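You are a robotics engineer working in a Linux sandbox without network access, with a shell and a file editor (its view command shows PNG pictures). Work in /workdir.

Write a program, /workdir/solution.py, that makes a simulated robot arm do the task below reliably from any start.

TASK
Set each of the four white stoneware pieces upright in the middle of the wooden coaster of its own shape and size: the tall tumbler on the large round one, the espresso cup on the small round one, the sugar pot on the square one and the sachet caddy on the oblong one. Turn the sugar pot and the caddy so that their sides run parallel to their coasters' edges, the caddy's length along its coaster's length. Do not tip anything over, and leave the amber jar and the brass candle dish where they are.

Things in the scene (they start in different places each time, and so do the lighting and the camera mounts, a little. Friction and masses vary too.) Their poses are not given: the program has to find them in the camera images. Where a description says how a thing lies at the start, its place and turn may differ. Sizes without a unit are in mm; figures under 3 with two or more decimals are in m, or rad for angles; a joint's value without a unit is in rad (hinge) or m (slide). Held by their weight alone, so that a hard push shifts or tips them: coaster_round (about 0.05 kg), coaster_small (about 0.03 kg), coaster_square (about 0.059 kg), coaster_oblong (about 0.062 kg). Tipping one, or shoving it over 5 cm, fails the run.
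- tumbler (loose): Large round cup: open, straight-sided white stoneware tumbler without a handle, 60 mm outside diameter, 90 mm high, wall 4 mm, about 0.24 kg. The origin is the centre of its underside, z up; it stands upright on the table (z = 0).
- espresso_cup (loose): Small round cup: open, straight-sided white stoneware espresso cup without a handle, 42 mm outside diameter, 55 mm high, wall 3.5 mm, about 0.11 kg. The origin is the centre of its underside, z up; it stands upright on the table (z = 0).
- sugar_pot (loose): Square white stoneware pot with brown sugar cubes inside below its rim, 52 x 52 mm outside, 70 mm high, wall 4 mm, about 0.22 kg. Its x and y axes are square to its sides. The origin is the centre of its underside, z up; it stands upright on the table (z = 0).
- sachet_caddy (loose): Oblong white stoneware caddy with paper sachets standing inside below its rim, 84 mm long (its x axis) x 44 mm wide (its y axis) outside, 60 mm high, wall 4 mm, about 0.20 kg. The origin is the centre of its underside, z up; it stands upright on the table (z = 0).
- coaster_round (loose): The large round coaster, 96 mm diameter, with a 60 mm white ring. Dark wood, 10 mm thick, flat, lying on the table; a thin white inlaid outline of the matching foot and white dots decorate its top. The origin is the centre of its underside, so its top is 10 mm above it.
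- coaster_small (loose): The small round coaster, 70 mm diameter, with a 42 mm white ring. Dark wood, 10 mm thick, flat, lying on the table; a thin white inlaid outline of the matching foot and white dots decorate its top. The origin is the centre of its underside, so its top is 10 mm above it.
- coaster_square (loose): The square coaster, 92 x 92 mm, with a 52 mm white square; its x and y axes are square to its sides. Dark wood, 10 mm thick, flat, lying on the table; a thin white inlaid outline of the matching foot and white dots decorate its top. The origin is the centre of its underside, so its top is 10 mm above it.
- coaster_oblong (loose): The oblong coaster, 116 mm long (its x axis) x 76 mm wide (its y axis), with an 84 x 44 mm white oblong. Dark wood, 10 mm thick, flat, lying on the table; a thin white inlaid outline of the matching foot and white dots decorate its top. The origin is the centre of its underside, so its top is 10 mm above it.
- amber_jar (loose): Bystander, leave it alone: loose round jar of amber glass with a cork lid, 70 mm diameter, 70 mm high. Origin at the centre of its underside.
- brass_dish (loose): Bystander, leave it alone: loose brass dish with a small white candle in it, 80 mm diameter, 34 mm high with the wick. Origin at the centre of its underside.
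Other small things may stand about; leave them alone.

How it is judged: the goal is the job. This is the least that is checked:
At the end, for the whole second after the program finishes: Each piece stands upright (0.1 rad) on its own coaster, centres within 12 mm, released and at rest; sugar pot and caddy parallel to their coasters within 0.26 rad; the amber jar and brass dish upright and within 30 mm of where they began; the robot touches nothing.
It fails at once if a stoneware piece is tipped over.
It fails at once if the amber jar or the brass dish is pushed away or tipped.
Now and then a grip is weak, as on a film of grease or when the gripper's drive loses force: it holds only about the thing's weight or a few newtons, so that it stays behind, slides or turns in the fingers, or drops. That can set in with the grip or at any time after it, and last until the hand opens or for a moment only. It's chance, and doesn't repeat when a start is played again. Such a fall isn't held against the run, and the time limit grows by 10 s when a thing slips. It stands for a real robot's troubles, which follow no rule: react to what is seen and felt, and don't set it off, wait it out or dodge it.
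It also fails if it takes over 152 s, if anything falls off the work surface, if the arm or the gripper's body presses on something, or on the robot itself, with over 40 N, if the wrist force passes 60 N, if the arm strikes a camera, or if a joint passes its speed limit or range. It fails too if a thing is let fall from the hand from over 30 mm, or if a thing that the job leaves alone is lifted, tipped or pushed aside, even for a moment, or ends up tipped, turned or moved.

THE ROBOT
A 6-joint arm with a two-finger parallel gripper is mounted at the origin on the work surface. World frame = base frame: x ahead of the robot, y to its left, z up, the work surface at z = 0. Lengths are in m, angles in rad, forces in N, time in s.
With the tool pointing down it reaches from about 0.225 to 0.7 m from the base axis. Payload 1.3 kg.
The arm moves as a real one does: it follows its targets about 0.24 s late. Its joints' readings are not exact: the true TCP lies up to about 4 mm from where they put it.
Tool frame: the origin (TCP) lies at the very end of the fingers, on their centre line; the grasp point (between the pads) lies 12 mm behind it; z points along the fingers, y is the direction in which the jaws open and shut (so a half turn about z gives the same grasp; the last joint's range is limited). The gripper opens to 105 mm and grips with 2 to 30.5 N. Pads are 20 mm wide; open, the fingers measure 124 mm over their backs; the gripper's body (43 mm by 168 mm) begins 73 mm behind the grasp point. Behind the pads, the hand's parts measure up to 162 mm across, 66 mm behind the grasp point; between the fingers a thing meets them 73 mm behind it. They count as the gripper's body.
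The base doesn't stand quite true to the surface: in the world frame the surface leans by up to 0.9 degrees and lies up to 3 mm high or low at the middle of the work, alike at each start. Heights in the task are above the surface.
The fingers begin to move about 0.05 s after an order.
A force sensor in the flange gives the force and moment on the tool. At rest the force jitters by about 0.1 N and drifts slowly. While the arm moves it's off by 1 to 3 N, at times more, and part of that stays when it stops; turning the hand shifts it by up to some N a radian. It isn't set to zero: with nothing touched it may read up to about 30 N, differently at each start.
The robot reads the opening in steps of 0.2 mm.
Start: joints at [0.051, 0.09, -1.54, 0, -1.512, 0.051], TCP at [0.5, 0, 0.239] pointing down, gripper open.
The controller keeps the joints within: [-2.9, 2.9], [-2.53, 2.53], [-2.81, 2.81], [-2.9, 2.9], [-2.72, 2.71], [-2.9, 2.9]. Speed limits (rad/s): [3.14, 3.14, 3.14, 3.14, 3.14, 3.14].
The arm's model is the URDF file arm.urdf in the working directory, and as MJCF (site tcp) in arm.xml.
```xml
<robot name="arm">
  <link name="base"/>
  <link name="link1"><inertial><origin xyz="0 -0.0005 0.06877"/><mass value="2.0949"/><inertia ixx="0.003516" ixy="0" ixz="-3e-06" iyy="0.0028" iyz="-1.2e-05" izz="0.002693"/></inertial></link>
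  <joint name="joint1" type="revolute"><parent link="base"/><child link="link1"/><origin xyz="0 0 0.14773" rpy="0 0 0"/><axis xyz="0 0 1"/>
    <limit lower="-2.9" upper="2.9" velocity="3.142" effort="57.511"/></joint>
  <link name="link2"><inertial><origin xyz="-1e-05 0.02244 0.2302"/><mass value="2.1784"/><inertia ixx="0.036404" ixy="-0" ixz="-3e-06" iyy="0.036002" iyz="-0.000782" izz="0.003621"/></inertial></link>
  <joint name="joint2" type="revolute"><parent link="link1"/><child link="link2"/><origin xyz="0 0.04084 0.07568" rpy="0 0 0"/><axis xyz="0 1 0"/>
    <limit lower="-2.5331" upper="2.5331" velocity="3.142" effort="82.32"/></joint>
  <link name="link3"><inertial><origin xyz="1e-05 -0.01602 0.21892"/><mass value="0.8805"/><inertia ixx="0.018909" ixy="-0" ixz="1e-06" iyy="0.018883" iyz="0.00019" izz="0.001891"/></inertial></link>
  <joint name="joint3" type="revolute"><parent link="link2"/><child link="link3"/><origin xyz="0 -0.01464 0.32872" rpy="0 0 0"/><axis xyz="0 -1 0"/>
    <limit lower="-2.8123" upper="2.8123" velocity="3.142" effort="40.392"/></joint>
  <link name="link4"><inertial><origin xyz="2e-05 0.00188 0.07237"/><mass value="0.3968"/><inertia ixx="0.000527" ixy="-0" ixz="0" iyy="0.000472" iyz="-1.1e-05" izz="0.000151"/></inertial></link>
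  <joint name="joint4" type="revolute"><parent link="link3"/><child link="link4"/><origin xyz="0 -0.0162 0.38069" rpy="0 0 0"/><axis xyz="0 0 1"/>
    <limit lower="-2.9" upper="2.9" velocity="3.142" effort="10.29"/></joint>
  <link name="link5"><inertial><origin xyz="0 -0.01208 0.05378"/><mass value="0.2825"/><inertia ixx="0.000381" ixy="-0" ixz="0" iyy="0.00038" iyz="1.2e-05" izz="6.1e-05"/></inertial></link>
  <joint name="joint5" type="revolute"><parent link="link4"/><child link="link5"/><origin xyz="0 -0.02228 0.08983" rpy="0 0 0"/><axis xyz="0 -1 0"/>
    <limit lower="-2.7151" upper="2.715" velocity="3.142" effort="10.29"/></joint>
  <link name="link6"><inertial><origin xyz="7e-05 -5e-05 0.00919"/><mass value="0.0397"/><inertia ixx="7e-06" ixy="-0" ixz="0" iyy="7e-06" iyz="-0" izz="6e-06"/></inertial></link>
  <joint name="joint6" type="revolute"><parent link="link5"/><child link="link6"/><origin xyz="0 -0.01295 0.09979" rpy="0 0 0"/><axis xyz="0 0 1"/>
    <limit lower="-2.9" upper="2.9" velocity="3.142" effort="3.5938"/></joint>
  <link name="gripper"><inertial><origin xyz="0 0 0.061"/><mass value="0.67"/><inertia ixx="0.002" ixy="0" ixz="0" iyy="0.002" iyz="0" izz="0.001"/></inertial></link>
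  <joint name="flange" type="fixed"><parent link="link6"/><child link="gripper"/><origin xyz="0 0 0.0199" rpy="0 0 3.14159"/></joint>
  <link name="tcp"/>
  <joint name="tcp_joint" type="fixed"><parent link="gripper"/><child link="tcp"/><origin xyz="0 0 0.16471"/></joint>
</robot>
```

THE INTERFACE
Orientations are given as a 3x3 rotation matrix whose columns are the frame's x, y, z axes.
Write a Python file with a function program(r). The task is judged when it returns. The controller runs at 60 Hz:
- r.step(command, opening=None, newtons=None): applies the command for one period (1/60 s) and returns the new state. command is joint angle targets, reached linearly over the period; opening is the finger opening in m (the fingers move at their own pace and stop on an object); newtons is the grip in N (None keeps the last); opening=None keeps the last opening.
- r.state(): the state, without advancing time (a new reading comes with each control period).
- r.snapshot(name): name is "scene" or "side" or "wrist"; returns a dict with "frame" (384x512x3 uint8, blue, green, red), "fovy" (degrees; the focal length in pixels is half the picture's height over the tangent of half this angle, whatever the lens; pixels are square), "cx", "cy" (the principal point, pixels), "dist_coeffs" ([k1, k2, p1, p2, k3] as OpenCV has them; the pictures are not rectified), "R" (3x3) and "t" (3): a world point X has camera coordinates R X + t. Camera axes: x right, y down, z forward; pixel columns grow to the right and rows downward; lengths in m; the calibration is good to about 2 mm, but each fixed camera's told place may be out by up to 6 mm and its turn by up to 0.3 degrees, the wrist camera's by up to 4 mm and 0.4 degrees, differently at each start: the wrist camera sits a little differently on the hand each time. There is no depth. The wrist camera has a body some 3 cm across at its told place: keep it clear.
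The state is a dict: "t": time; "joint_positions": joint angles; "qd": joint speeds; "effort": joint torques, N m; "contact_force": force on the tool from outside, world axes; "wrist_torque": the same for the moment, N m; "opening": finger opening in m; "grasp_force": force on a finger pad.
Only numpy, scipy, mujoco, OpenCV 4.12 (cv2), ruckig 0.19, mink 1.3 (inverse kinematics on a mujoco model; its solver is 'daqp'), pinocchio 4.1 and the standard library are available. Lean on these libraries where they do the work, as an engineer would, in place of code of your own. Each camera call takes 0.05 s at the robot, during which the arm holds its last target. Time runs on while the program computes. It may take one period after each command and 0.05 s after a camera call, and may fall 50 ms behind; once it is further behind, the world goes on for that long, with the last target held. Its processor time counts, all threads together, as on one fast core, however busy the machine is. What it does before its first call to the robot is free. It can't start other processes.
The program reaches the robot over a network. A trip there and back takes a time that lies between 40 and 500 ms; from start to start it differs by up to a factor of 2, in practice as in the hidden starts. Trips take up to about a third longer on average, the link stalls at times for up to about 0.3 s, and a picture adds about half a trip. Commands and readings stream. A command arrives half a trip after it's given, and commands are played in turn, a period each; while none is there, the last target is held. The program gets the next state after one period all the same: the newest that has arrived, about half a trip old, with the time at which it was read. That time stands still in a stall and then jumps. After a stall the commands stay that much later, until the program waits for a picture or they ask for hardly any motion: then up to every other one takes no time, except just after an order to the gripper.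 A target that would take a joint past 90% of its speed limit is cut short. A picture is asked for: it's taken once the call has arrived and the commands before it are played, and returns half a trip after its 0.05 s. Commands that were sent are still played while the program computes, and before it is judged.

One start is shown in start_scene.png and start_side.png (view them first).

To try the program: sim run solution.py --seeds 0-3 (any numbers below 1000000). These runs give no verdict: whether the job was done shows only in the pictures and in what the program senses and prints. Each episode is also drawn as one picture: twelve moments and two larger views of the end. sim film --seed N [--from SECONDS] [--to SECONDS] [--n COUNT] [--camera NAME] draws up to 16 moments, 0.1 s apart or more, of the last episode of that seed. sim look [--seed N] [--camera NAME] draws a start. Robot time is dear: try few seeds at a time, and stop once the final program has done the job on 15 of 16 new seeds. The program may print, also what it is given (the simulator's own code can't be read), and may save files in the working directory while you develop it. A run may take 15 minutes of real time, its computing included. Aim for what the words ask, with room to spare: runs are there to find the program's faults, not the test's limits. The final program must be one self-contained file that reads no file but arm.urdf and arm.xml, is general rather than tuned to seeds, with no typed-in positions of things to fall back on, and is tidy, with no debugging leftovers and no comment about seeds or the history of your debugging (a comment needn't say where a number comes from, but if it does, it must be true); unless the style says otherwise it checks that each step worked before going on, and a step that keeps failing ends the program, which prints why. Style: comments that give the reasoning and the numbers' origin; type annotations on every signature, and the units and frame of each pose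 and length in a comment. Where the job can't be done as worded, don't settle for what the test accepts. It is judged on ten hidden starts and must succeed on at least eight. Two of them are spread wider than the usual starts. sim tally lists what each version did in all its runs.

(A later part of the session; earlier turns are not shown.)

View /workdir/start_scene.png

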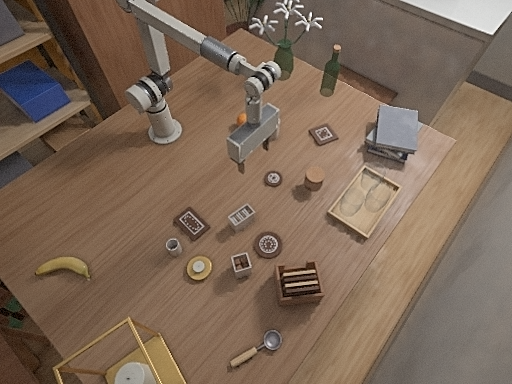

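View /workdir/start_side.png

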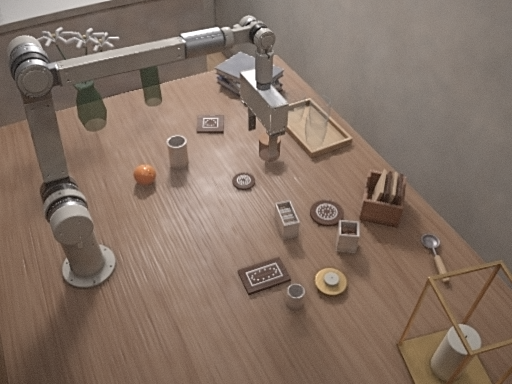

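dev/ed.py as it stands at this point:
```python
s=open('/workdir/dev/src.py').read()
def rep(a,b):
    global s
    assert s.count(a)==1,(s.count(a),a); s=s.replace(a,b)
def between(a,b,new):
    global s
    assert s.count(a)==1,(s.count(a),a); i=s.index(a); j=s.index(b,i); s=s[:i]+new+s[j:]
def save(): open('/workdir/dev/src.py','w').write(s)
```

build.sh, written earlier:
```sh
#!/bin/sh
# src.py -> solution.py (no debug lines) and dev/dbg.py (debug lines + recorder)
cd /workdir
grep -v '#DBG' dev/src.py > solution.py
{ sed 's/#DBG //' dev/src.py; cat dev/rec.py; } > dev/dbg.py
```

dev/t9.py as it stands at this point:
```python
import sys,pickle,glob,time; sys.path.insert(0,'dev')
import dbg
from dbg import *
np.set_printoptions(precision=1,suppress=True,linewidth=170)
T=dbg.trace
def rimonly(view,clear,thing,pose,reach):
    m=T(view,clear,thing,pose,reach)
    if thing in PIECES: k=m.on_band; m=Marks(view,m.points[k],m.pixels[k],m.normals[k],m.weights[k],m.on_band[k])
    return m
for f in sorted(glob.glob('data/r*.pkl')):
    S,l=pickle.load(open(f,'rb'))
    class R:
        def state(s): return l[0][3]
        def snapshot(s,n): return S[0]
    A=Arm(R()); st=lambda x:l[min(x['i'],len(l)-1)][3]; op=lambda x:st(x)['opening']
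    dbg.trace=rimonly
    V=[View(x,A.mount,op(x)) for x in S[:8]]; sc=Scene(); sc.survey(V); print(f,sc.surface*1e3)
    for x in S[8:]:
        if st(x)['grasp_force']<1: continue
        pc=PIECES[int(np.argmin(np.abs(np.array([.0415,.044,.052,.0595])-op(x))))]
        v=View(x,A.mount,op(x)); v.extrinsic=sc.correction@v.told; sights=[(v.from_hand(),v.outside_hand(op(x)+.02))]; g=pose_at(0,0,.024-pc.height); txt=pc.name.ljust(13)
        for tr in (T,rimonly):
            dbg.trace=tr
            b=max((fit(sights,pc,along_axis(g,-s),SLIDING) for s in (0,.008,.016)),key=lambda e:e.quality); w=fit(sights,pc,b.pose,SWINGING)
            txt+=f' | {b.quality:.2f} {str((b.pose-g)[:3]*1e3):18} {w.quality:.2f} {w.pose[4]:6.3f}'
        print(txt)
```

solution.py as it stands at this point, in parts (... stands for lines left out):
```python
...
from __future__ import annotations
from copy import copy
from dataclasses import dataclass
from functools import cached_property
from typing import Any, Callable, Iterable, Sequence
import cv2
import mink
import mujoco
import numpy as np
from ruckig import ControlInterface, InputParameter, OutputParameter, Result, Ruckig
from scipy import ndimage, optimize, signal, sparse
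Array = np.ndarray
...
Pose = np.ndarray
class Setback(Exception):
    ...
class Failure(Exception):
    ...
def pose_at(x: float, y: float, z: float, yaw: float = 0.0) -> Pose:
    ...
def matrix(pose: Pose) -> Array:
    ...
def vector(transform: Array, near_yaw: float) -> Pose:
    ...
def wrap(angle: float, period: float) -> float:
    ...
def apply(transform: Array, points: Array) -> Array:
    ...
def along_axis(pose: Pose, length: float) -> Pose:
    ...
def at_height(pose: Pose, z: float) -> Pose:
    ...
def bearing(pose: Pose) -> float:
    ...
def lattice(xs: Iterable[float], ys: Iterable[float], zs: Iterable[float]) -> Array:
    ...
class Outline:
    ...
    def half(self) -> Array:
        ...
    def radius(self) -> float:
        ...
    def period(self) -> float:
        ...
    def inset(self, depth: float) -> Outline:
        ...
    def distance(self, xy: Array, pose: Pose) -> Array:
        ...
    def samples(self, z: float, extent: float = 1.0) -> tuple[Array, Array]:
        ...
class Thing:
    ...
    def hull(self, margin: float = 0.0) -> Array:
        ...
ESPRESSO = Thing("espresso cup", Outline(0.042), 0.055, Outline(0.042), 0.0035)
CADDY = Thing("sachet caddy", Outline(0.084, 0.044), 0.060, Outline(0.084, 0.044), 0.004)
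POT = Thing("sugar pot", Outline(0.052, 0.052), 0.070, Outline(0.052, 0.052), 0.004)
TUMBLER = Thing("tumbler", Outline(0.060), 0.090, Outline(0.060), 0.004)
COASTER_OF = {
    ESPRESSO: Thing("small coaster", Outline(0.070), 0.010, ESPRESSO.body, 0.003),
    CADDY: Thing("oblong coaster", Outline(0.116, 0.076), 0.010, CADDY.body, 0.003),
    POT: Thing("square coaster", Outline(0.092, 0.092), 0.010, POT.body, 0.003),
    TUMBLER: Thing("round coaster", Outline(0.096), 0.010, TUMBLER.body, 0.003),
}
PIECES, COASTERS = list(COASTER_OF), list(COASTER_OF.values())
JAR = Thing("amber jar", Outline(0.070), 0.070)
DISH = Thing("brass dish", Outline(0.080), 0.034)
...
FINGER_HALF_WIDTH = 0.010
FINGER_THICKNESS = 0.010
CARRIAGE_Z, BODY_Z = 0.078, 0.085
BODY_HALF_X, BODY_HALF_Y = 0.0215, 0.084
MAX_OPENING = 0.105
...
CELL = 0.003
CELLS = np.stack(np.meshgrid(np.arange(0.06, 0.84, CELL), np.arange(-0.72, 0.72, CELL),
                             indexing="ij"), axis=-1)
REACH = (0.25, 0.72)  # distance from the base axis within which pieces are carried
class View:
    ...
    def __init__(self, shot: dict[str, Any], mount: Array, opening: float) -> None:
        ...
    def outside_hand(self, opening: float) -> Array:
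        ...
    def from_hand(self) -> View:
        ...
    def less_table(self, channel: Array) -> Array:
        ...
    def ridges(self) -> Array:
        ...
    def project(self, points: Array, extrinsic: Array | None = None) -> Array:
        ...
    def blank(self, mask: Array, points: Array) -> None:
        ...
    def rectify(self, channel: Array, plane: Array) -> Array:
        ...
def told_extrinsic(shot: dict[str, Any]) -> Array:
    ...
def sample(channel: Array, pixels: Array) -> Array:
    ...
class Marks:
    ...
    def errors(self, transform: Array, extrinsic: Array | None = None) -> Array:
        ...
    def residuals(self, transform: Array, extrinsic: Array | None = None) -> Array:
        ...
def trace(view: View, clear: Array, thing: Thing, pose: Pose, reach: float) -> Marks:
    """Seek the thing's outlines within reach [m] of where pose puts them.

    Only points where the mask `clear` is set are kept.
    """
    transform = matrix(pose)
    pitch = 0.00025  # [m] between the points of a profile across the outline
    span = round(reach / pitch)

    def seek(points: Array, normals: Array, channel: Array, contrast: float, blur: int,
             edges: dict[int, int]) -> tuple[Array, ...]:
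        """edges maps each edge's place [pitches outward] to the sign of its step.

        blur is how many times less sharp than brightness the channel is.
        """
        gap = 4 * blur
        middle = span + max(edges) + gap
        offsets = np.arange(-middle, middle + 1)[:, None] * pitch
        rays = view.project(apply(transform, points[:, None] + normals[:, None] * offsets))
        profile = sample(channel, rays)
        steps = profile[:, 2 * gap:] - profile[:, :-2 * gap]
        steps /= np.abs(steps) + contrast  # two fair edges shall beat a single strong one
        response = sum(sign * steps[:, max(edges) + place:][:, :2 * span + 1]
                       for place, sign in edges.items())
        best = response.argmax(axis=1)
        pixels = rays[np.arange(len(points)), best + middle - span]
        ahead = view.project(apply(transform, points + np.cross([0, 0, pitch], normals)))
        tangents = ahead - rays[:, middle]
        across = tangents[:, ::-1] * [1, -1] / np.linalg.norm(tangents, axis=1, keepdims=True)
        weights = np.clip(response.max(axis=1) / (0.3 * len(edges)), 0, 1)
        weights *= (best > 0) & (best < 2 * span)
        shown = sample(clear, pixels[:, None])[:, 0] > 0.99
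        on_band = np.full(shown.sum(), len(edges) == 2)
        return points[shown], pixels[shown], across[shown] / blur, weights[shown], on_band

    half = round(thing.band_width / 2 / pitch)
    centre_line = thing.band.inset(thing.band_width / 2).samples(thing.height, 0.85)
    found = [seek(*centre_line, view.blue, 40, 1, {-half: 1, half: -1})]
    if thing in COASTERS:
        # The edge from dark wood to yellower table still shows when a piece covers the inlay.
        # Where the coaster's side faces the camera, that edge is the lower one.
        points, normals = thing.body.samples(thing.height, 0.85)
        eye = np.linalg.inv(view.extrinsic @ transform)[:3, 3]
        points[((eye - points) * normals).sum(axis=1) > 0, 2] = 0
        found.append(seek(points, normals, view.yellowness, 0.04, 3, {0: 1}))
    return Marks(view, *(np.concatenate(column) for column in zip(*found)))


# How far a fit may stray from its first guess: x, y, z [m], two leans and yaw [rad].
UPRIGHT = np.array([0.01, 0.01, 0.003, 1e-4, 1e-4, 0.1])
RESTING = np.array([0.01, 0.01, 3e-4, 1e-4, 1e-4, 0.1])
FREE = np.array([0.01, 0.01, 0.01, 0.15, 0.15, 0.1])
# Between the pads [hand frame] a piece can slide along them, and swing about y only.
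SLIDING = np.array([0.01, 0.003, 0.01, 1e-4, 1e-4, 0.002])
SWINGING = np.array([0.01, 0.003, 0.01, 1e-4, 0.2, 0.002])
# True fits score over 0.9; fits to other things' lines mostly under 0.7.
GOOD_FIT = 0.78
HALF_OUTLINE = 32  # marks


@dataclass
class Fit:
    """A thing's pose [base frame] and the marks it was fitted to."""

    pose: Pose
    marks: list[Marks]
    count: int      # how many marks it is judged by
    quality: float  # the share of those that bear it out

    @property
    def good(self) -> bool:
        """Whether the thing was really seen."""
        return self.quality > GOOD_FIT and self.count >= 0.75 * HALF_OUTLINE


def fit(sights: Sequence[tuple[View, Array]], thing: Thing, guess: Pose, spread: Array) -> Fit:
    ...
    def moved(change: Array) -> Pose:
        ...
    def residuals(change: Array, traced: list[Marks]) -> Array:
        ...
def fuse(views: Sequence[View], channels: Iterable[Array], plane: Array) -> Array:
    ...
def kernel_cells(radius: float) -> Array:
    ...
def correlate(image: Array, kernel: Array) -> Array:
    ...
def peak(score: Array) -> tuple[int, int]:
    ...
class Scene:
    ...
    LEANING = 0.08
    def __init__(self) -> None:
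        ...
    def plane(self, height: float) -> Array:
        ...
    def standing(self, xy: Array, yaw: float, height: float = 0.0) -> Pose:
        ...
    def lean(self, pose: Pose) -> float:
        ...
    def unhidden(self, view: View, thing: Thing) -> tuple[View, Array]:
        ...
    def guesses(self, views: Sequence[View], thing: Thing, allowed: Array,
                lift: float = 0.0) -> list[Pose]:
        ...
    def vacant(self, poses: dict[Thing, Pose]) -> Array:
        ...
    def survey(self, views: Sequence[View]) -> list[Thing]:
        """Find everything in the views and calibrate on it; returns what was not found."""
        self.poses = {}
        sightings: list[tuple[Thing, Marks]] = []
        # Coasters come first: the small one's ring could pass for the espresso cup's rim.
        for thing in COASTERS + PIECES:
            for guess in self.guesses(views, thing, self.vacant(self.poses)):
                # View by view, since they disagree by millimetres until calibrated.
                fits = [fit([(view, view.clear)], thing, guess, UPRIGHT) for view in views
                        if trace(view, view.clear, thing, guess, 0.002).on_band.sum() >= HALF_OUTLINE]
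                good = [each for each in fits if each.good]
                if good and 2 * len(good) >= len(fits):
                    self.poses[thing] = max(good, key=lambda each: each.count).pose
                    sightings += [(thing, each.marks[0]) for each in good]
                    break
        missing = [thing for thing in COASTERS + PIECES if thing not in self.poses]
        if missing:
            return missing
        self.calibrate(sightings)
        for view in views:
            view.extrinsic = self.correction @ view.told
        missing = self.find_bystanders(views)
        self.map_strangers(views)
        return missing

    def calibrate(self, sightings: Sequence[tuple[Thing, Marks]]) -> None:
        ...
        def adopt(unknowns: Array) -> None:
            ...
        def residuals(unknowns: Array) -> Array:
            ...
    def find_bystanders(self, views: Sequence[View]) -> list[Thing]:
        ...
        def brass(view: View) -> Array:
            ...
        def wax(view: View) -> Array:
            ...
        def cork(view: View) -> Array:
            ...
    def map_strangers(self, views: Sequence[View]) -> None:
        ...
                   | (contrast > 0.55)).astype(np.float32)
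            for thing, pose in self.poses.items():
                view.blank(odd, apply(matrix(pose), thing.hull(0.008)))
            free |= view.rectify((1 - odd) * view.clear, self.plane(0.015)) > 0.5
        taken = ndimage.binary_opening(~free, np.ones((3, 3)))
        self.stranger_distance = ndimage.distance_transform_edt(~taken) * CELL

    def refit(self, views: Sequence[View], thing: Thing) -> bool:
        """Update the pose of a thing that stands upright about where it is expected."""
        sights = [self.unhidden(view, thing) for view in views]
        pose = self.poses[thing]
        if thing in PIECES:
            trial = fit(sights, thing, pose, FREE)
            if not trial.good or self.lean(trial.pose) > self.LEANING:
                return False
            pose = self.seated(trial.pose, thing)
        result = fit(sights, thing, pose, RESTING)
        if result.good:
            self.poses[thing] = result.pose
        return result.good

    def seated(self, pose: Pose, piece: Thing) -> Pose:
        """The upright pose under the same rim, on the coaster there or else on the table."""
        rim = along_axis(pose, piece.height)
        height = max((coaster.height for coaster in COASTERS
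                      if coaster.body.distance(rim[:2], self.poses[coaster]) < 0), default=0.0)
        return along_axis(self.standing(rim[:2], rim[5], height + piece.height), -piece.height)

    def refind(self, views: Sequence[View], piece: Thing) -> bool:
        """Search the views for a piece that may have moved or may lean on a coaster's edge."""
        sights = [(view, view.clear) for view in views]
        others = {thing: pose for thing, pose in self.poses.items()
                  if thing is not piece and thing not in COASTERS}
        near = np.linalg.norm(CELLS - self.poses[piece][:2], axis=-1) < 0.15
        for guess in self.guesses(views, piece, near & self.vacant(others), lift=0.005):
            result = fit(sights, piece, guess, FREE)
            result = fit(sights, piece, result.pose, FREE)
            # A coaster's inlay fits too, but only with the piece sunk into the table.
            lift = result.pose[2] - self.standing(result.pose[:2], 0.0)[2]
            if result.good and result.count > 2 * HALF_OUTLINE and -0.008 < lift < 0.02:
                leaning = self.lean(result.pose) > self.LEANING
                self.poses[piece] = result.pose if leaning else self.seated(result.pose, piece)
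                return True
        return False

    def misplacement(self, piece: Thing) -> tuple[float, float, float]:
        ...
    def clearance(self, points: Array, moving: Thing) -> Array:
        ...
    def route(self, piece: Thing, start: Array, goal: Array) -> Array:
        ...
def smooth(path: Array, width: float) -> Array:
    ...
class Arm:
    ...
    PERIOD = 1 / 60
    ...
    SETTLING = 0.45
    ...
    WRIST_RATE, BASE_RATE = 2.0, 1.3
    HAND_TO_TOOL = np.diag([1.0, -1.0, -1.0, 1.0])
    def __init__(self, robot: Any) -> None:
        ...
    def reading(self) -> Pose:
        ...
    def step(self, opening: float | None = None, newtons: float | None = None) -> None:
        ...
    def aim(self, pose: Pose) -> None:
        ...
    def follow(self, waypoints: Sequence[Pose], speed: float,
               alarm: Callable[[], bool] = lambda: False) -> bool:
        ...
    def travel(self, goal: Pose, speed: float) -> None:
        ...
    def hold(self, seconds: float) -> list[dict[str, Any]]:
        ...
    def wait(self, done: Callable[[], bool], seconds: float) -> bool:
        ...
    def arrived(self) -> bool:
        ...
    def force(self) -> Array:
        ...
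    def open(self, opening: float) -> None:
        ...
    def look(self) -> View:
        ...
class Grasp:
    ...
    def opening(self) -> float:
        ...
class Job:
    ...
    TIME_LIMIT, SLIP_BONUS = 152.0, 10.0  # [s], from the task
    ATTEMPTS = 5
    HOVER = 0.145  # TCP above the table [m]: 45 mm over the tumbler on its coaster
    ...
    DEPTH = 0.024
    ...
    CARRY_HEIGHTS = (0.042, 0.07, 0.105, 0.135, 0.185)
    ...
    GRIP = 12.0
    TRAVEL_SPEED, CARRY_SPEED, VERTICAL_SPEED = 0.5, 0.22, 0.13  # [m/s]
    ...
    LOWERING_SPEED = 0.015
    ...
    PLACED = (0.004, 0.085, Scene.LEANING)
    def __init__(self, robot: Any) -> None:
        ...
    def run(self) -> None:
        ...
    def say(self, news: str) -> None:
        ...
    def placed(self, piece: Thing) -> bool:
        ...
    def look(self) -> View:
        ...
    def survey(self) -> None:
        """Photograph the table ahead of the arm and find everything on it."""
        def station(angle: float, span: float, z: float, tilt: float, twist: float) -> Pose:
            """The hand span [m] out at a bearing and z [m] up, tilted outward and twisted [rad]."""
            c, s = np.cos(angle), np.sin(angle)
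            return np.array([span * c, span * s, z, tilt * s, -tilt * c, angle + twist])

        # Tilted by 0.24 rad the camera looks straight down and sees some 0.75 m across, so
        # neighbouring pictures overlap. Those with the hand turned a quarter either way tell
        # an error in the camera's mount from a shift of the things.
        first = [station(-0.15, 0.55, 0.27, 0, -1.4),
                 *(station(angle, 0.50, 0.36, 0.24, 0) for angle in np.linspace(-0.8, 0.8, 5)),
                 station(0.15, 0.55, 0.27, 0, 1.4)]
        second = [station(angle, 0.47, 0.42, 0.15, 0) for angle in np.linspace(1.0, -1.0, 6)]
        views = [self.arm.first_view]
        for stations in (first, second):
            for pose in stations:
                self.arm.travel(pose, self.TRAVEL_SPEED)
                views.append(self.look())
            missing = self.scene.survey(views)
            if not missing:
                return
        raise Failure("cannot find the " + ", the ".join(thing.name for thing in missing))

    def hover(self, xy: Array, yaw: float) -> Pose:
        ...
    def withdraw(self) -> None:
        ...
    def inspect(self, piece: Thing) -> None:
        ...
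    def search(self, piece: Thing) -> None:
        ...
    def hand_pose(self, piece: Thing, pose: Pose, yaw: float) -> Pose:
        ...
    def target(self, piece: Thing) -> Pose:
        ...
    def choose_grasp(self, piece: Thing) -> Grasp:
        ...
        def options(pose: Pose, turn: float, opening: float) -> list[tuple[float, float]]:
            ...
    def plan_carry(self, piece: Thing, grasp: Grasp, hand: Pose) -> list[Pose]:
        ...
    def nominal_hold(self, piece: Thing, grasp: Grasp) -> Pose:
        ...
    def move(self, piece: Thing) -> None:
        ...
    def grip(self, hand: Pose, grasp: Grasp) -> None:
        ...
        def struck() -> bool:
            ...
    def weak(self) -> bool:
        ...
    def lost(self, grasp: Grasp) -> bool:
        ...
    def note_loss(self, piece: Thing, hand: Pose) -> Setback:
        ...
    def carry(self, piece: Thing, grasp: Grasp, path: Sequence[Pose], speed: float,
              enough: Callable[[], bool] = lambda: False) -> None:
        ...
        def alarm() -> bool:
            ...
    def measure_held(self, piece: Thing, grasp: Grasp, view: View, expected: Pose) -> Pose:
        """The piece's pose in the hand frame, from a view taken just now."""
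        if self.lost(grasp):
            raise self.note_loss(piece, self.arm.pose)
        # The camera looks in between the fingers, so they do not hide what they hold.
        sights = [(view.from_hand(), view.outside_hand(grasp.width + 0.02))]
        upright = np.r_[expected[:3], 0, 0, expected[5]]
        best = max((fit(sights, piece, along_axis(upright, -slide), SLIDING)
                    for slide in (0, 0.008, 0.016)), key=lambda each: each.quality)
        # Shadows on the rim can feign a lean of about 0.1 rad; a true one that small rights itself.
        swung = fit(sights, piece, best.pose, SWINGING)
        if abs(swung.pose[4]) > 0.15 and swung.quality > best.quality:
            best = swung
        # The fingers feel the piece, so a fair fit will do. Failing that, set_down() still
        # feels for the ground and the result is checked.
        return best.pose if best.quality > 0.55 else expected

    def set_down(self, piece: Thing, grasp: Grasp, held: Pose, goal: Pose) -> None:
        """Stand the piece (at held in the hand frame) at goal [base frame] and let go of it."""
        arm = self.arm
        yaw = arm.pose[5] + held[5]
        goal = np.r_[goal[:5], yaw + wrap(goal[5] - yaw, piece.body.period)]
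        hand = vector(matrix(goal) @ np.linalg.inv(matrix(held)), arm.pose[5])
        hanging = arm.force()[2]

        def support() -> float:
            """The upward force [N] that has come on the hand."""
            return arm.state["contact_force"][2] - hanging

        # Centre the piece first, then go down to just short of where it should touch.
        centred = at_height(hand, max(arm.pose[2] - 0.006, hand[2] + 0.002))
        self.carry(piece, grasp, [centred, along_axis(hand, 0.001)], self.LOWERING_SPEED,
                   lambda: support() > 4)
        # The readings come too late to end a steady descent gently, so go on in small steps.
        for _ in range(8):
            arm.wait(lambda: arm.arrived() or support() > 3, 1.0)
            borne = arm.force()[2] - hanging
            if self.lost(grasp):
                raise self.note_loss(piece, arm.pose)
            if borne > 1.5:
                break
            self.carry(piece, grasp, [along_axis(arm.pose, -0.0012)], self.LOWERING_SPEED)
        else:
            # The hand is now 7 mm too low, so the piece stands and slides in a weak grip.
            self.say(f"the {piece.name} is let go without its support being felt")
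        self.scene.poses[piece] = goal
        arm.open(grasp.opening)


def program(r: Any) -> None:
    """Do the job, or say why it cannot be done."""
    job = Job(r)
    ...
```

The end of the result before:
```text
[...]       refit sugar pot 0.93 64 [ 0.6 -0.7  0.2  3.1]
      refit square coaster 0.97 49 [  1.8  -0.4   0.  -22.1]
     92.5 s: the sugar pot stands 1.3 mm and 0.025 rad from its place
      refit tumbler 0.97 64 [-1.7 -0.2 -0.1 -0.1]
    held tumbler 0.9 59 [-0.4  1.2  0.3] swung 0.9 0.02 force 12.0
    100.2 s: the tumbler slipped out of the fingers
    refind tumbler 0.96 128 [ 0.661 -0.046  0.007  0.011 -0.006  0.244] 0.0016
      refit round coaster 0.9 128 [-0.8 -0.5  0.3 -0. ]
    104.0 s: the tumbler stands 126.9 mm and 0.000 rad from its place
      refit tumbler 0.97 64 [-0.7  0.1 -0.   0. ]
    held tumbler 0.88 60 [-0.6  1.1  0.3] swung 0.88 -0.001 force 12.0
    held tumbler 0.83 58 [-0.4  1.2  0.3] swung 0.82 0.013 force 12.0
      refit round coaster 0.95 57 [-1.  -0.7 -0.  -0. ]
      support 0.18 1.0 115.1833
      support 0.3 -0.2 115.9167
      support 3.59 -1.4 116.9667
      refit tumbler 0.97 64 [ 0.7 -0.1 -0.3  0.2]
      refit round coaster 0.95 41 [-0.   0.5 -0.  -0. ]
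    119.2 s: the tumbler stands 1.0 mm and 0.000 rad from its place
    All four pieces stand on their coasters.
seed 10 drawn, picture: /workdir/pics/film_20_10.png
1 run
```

```bash
cd /workdir; python - <<'E'
import sys; sys.path.insert(0,'dev')
from ed import *
between("# True fits score over 0.9;","HALF_OUTLINE =",'''# True fits mostly score over 0.85 and fits to other things' lines under 0.75. Close up, the
# hand's shadow lowers the score, but there the thing is known to be in sight.
SURE_FIT, GOOD_FIT, FAIR_FIT = 0.88, 0.78, 0.6
''')
between('''    @property
    def good(self)''','''def fit(''','''    def beats(self, quality: float, count: int = 24) -> bool:
        """Whether the fit is better than quality, over at least count marks."""
        return self.quality > quality and self.count >= count


''')
rep('''                good = [each for each in fits if each.good]
                if good and 2 * len(good) >= len(fits):
''','''                good = [each for each in fits if each.beats(GOOD_FIT)]
                # A tall neighbour may hide it in most views, so one sure fit will also do.
                if 2 * len(good) > len(fits) or any(each.beats(SURE_FIT, 48) for each in good):
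''')
between('''    def refit(self''','''    def seated(self''','''    def refit(self, views: Sequence[View], thing: Thing) -> bool:
        """Update the pose of a thing that stands upright about where it is expected."""
        sights = [self.unhidden(view, thing) for view in views]
        pose = self.poses[thing]
        if thing in PIECES:
            trial = fit(sights, thing, pose, FREE)
            #DBG print("  trial", thing.name, round(trial.quality, 2), trial.count, np.round((trial.pose - pose) * 1000, 1))
            if not (trial.beats(FAIR_FIT) and self.grounded(trial.pose)
                    and self.lean(trial.pose) < self.LEANING):
                return False
            pose = self.seated(trial.pose, thing)
        result = fit(sights, thing, pose, RESTING)
        #DBG print("  refit", thing.name, round(result.quality, 2), result.count, np.round((result.pose - self.poses[thing])[[0, 1, 2, 5]] * 1000, 1))
        if not result.beats(FAIR_FIT if thing in PIECES else GOOD_FIT):
            return False
        self.poses[thing] = result.pose
        return True

    def grounded(self, pose: Pose) -> bool:
        """Whether a piece could rest at the pose's height.

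        A rim also fits its coaster's inlay, but only with the piece sunk into the table.
        """
        return -0.01 < pose[2] - self.standing(pose[:2], 0.0)[2] < 0.02

''')
between('''            # A coaster's inlay fits too''','''                leaning = self''','''            #DBG print("refind", piece.name, round(result.quality, 2), result.count, np.round(result.pose, 3))
            if result.beats(GOOD_FIT, 2 * HALF_OUTLINE + 1) and self.grounded(result.pose):
''')
rep("best.pose if best.quality > 0.55 else","best.pose if best.beats(FAIR_FIT) else")
rep('''        second = [station(angle, 0.47, 0.42, 0.15, 0) for angle in np.linspace(1.0, -1.0, 6)]
''','''        # Should something be missing, two higher sweeps look further in, out and to the sides.
        second = [*(station(angle, 0.36, 0.42, 0.24, 0) for angle in np.linspace(0.9, -0.9, 4)),
                  *(station(angle, 0.53, 0.42, 0.24, 0) for angle in np.linspace(-1.0, 1.0, 5))]
''')
between('''        # Centre the piece first''','''        else:
            # The hand is now''','''        for _ in range(8):
            if arm.pose[2] > hand[2] + 0.002:
                # Centre the piece, then go down to just short of where it should touch.
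                centred = at_height(hand, max(arm.pose[2] - 0.006, hand[2] + 0.002))
                path = [centred, along_axis(hand, 0.001)]
            else:
                # The readings come too late to end a steady descent gently, so go on in steps.
                path = [along_axis(arm.pose, -0.0012)]
            self.carry(piece, grasp, path, self.LOWERING_SPEED, lambda: support() > 5)
            arm.wait(lambda: arm.arrived() or support() > 5, 1.0)
            borne = arm.force()[2] - hanging
            #DBG print("  support", round(borne, 2), round((arm.pose[2] - hand[2]) * 1000, 1), arm.state["t"])
            if self.lost(grasp):
                raise self.note_loss(piece, arm.pose)
            # Well above the expected height, only a force beyond the sensor's errors counts.
            if borne > (5 if arm.pose[2] > hand[2] + 0.004 else 1.5):
                break
''')
rep('''            # The hand is now 7 mm too low, so the piece stands and slides in a weak grip.
''','''            if arm.pose[2] > hand[2]:
                raise Failure(f"something keeps the {piece.name} from being lowered")
            # The hand is below its place, so the piece stands and slides in a weak grip.
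''')
save()
E
sh dev/build.sh
cat > dev/t10.py <<'E'
import sys,pickle,glob,time,io,contextlib; sys.path.insert(0,'dev')
import dbg
from dbg import *
np.set_printoptions(precision=2,suppress=True,linewidth=190)
M=np.eye(4); M[:3,:3]=[[0.001,-0.9588,-0.2841],[1,0.0008,0.0008],[-0.0006,-0.2841,0.9588]]; M[:3,3]=[0.0754,0.0191,-0.146]; M=np.linalg.inv(M)@Arm.HAND_TO_TOOL
seen=set()
for f in sorted(glob.glob('data/r*.pkl')):
    S,l=pickle.load(open(f,'rb')); V=[View(x,M,0.105) for x in S[:8]]; sc=Scene(); b=io.StringIO()
    with contextlib.redirect_stdout(b): miss=sc.survey(V)
    key=tuple(np.round(sc.poses[POT][:2],2))
    if key in seen: continue
    seen.add(key); txt=f[5:-4]+str(miss)
    for th,z,r0,r1 in ((JAR,.07,0,.028),(DISH,.01,.028,.036),(DISH,.01,0,.008)):
        d=np.linalg.norm(CELLS-sc.poses[th][:2],axis=-1); m=(d>=r0)&(d<r1)
        vals=[[np.median(v.rectify(c,sc.plane(z))[m]) for c in (v.warmth,v.yellowness)] for v in V if v.rectify(v.clear,sc.plane(z))[m].min()>.9]
        txt+=f' | w{np.min(vals,0)[0]:5.2f}..{np.max(vals,0)[0]:5.2f} y{np.min(vals,0)[1]:5.2f}..{np.max(vals,0)[1]:5.2f}'
    gaps=[sc.clearance(apply(matrix(p),t.body.samples(0)[0]),t).min() for t,p in sc.poses.items()]
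    sd=[ndimage.map_coordinates(sc.stranger_distance,((apply(matrix(p),t.body.samples(0)[0])[:,:2]-CELLS[0,0])/CELL).T,order=1).min() for t,p in sc.poses.items()]
    r=[np.hypot(*p[:2]) for p in sc.poses.values()]; bb=[bearing(p) for p in sc.poses.values()]
    L=[x.split() for x in b.getvalue().replace('[',' ').replace(']',' ').splitlines()]
    print(txt,f'gap {min(gaps):.3f} str {min(sd):.3f} r {min(r):.2f}..{max(r):.2f} b {min(bb):.2f}..{max(bb):.2f}',[(round(float(x[4]),2),float(x[5])) for x in L])
class R:
    def state(s): return l[0][3]
    def snapshot(s,n): return S[0]
    def step(s,*a,**k): return l[0][3]
for z in (0.03,0.145,0.26):
    for end in (0.85,0.15):
        A=Arm(R())
        try: A.travel(pose_at(.5,0,z),.5); A.travel(pose_at(end,0,z),.1)
        except Failure as e: print(z,e)
E
python dev/t10.py
```

```text
r17041890[] | w 0.03.. 0.03 y 0.00.. 0.00 | w 0.10.. 0.11 y 0.11.. 0.12 | w-0.33..-0.32 y 0.05.. 0.05 gap 0.033 str 0.035 r 0.44..0.71 b -0.50..0.73 [(0.35, 0.0), (0.42, 0.15)]
r17042241[] | w-0.04..-0.01 y 0.00.. 0.00 | w 0.09.. 0.10 y 0.17.. 0.17 | w-0.36..-0.35 y 0.01.. 0.01 gap 0.033 str 0.048 r 0.45..0.70 b -0.75..0.73 [(0.36, 0.01), (0.42, 0.14)]
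r17669522[] | w-0.00.. 0.01 y 0.01.. 0.01 | w 0.11.. 0.14 y 0.16.. 0.16 | w-0.36..-0.35 y 0.01.. 0.02 gap 0.034 str 0.043 r 0.44..0.71 b -0.51..0.57 [(0.35, 0.01), (0.46, 0.22)]
r17669524[] | w 0.02.. 0.04 y 0.01.. 0.02 | w 0.14.. 0.15 y 0.17.. 0.18 | w-0.32..-0.31 y 0.01.. 0.02 gap 0.050 str 0.081 r 0.48..0.67 b -0.86..0.74 [(0.38, 0.0), (0.38, 0.11)]
r2179160d0[] | w-0.03..-0.01 y 0.04.. 0.05 | w 0.10.. 0.11 y 0.22.. 0.23 | w-0.37..-0.36 y 0.04.. 0.04 gap 0.033 str 0.033 r 0.50..0.70 b -0.76..0.77 [(0.36, 0.01), (0.4, 0.13)]
r217916477[] | w-0.01.. 0.01 y 0.06.. 0.06 | w 0.09.. 0.09 y 0.19.. 0.19 | w-0.34..-0.31 y 0.02.. 0.03 gap 0.030 str 0.060 r 0.41..0.72 b -0.67..0.56 [(0.3, 0.01), (0.47, 0.08)]
r217916526[] | w-0.02..-0.02 y 0.03.. 0.03 | w 0.10.. 0.13 y 0.17.. 0.18 | w-0.33..-0.33 y 0.03.. 0.03 gap 0.030 str 0.055 r 0.43..0.69 b -0.80..0.72 [(0.35, 0.01), (0.33, 0.11)]
r217916eea[] | w 0.01.. 0.02 y 0.06.. 0.06 | w 0.13.. 0.14 y 0.22.. 0.22 | w-0.34..-0.34 y 0.05.. 0.05 gap 0.035 str 0.088 r 0.46..0.68 b -0.56..0.69 [(0.41, 0.01), (0.31, 0.09)]
r218118289[] | w 0.00.. 0.02 y 0.06.. 0.07 | w 0.11.. 0.13 y 0.18.. 0.18 | w-0.33..-0.32 y 0.03.. 0.03 gap 0.030 str 0.035 r 0.44..0.70 b -0.70..0.53 [(0.38, 0.01), (0.43, 0.08)]
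r218118b5f[] | w 0.02.. 0.02 y 0.03.. 0.03 | w 0.08.. 0.12 y 0.16.. 0.17 | w-0.32..-0.29 y 0.01.. 0.02 gap 0.031 str 0.066 r 0.47..0.71 b -0.65..0.67 [(0.23, 0.01), (0.41, 0.05)]
0.03 the hand cannot reach [0.8  0.   0.03]
0.03 the hand cannot reach [0.17 0.   0.03]
0.145 the hand cannot reach [0.78 0.   0.14]
0.26 the hand cannot reach [0.73 0.   0.26]
```

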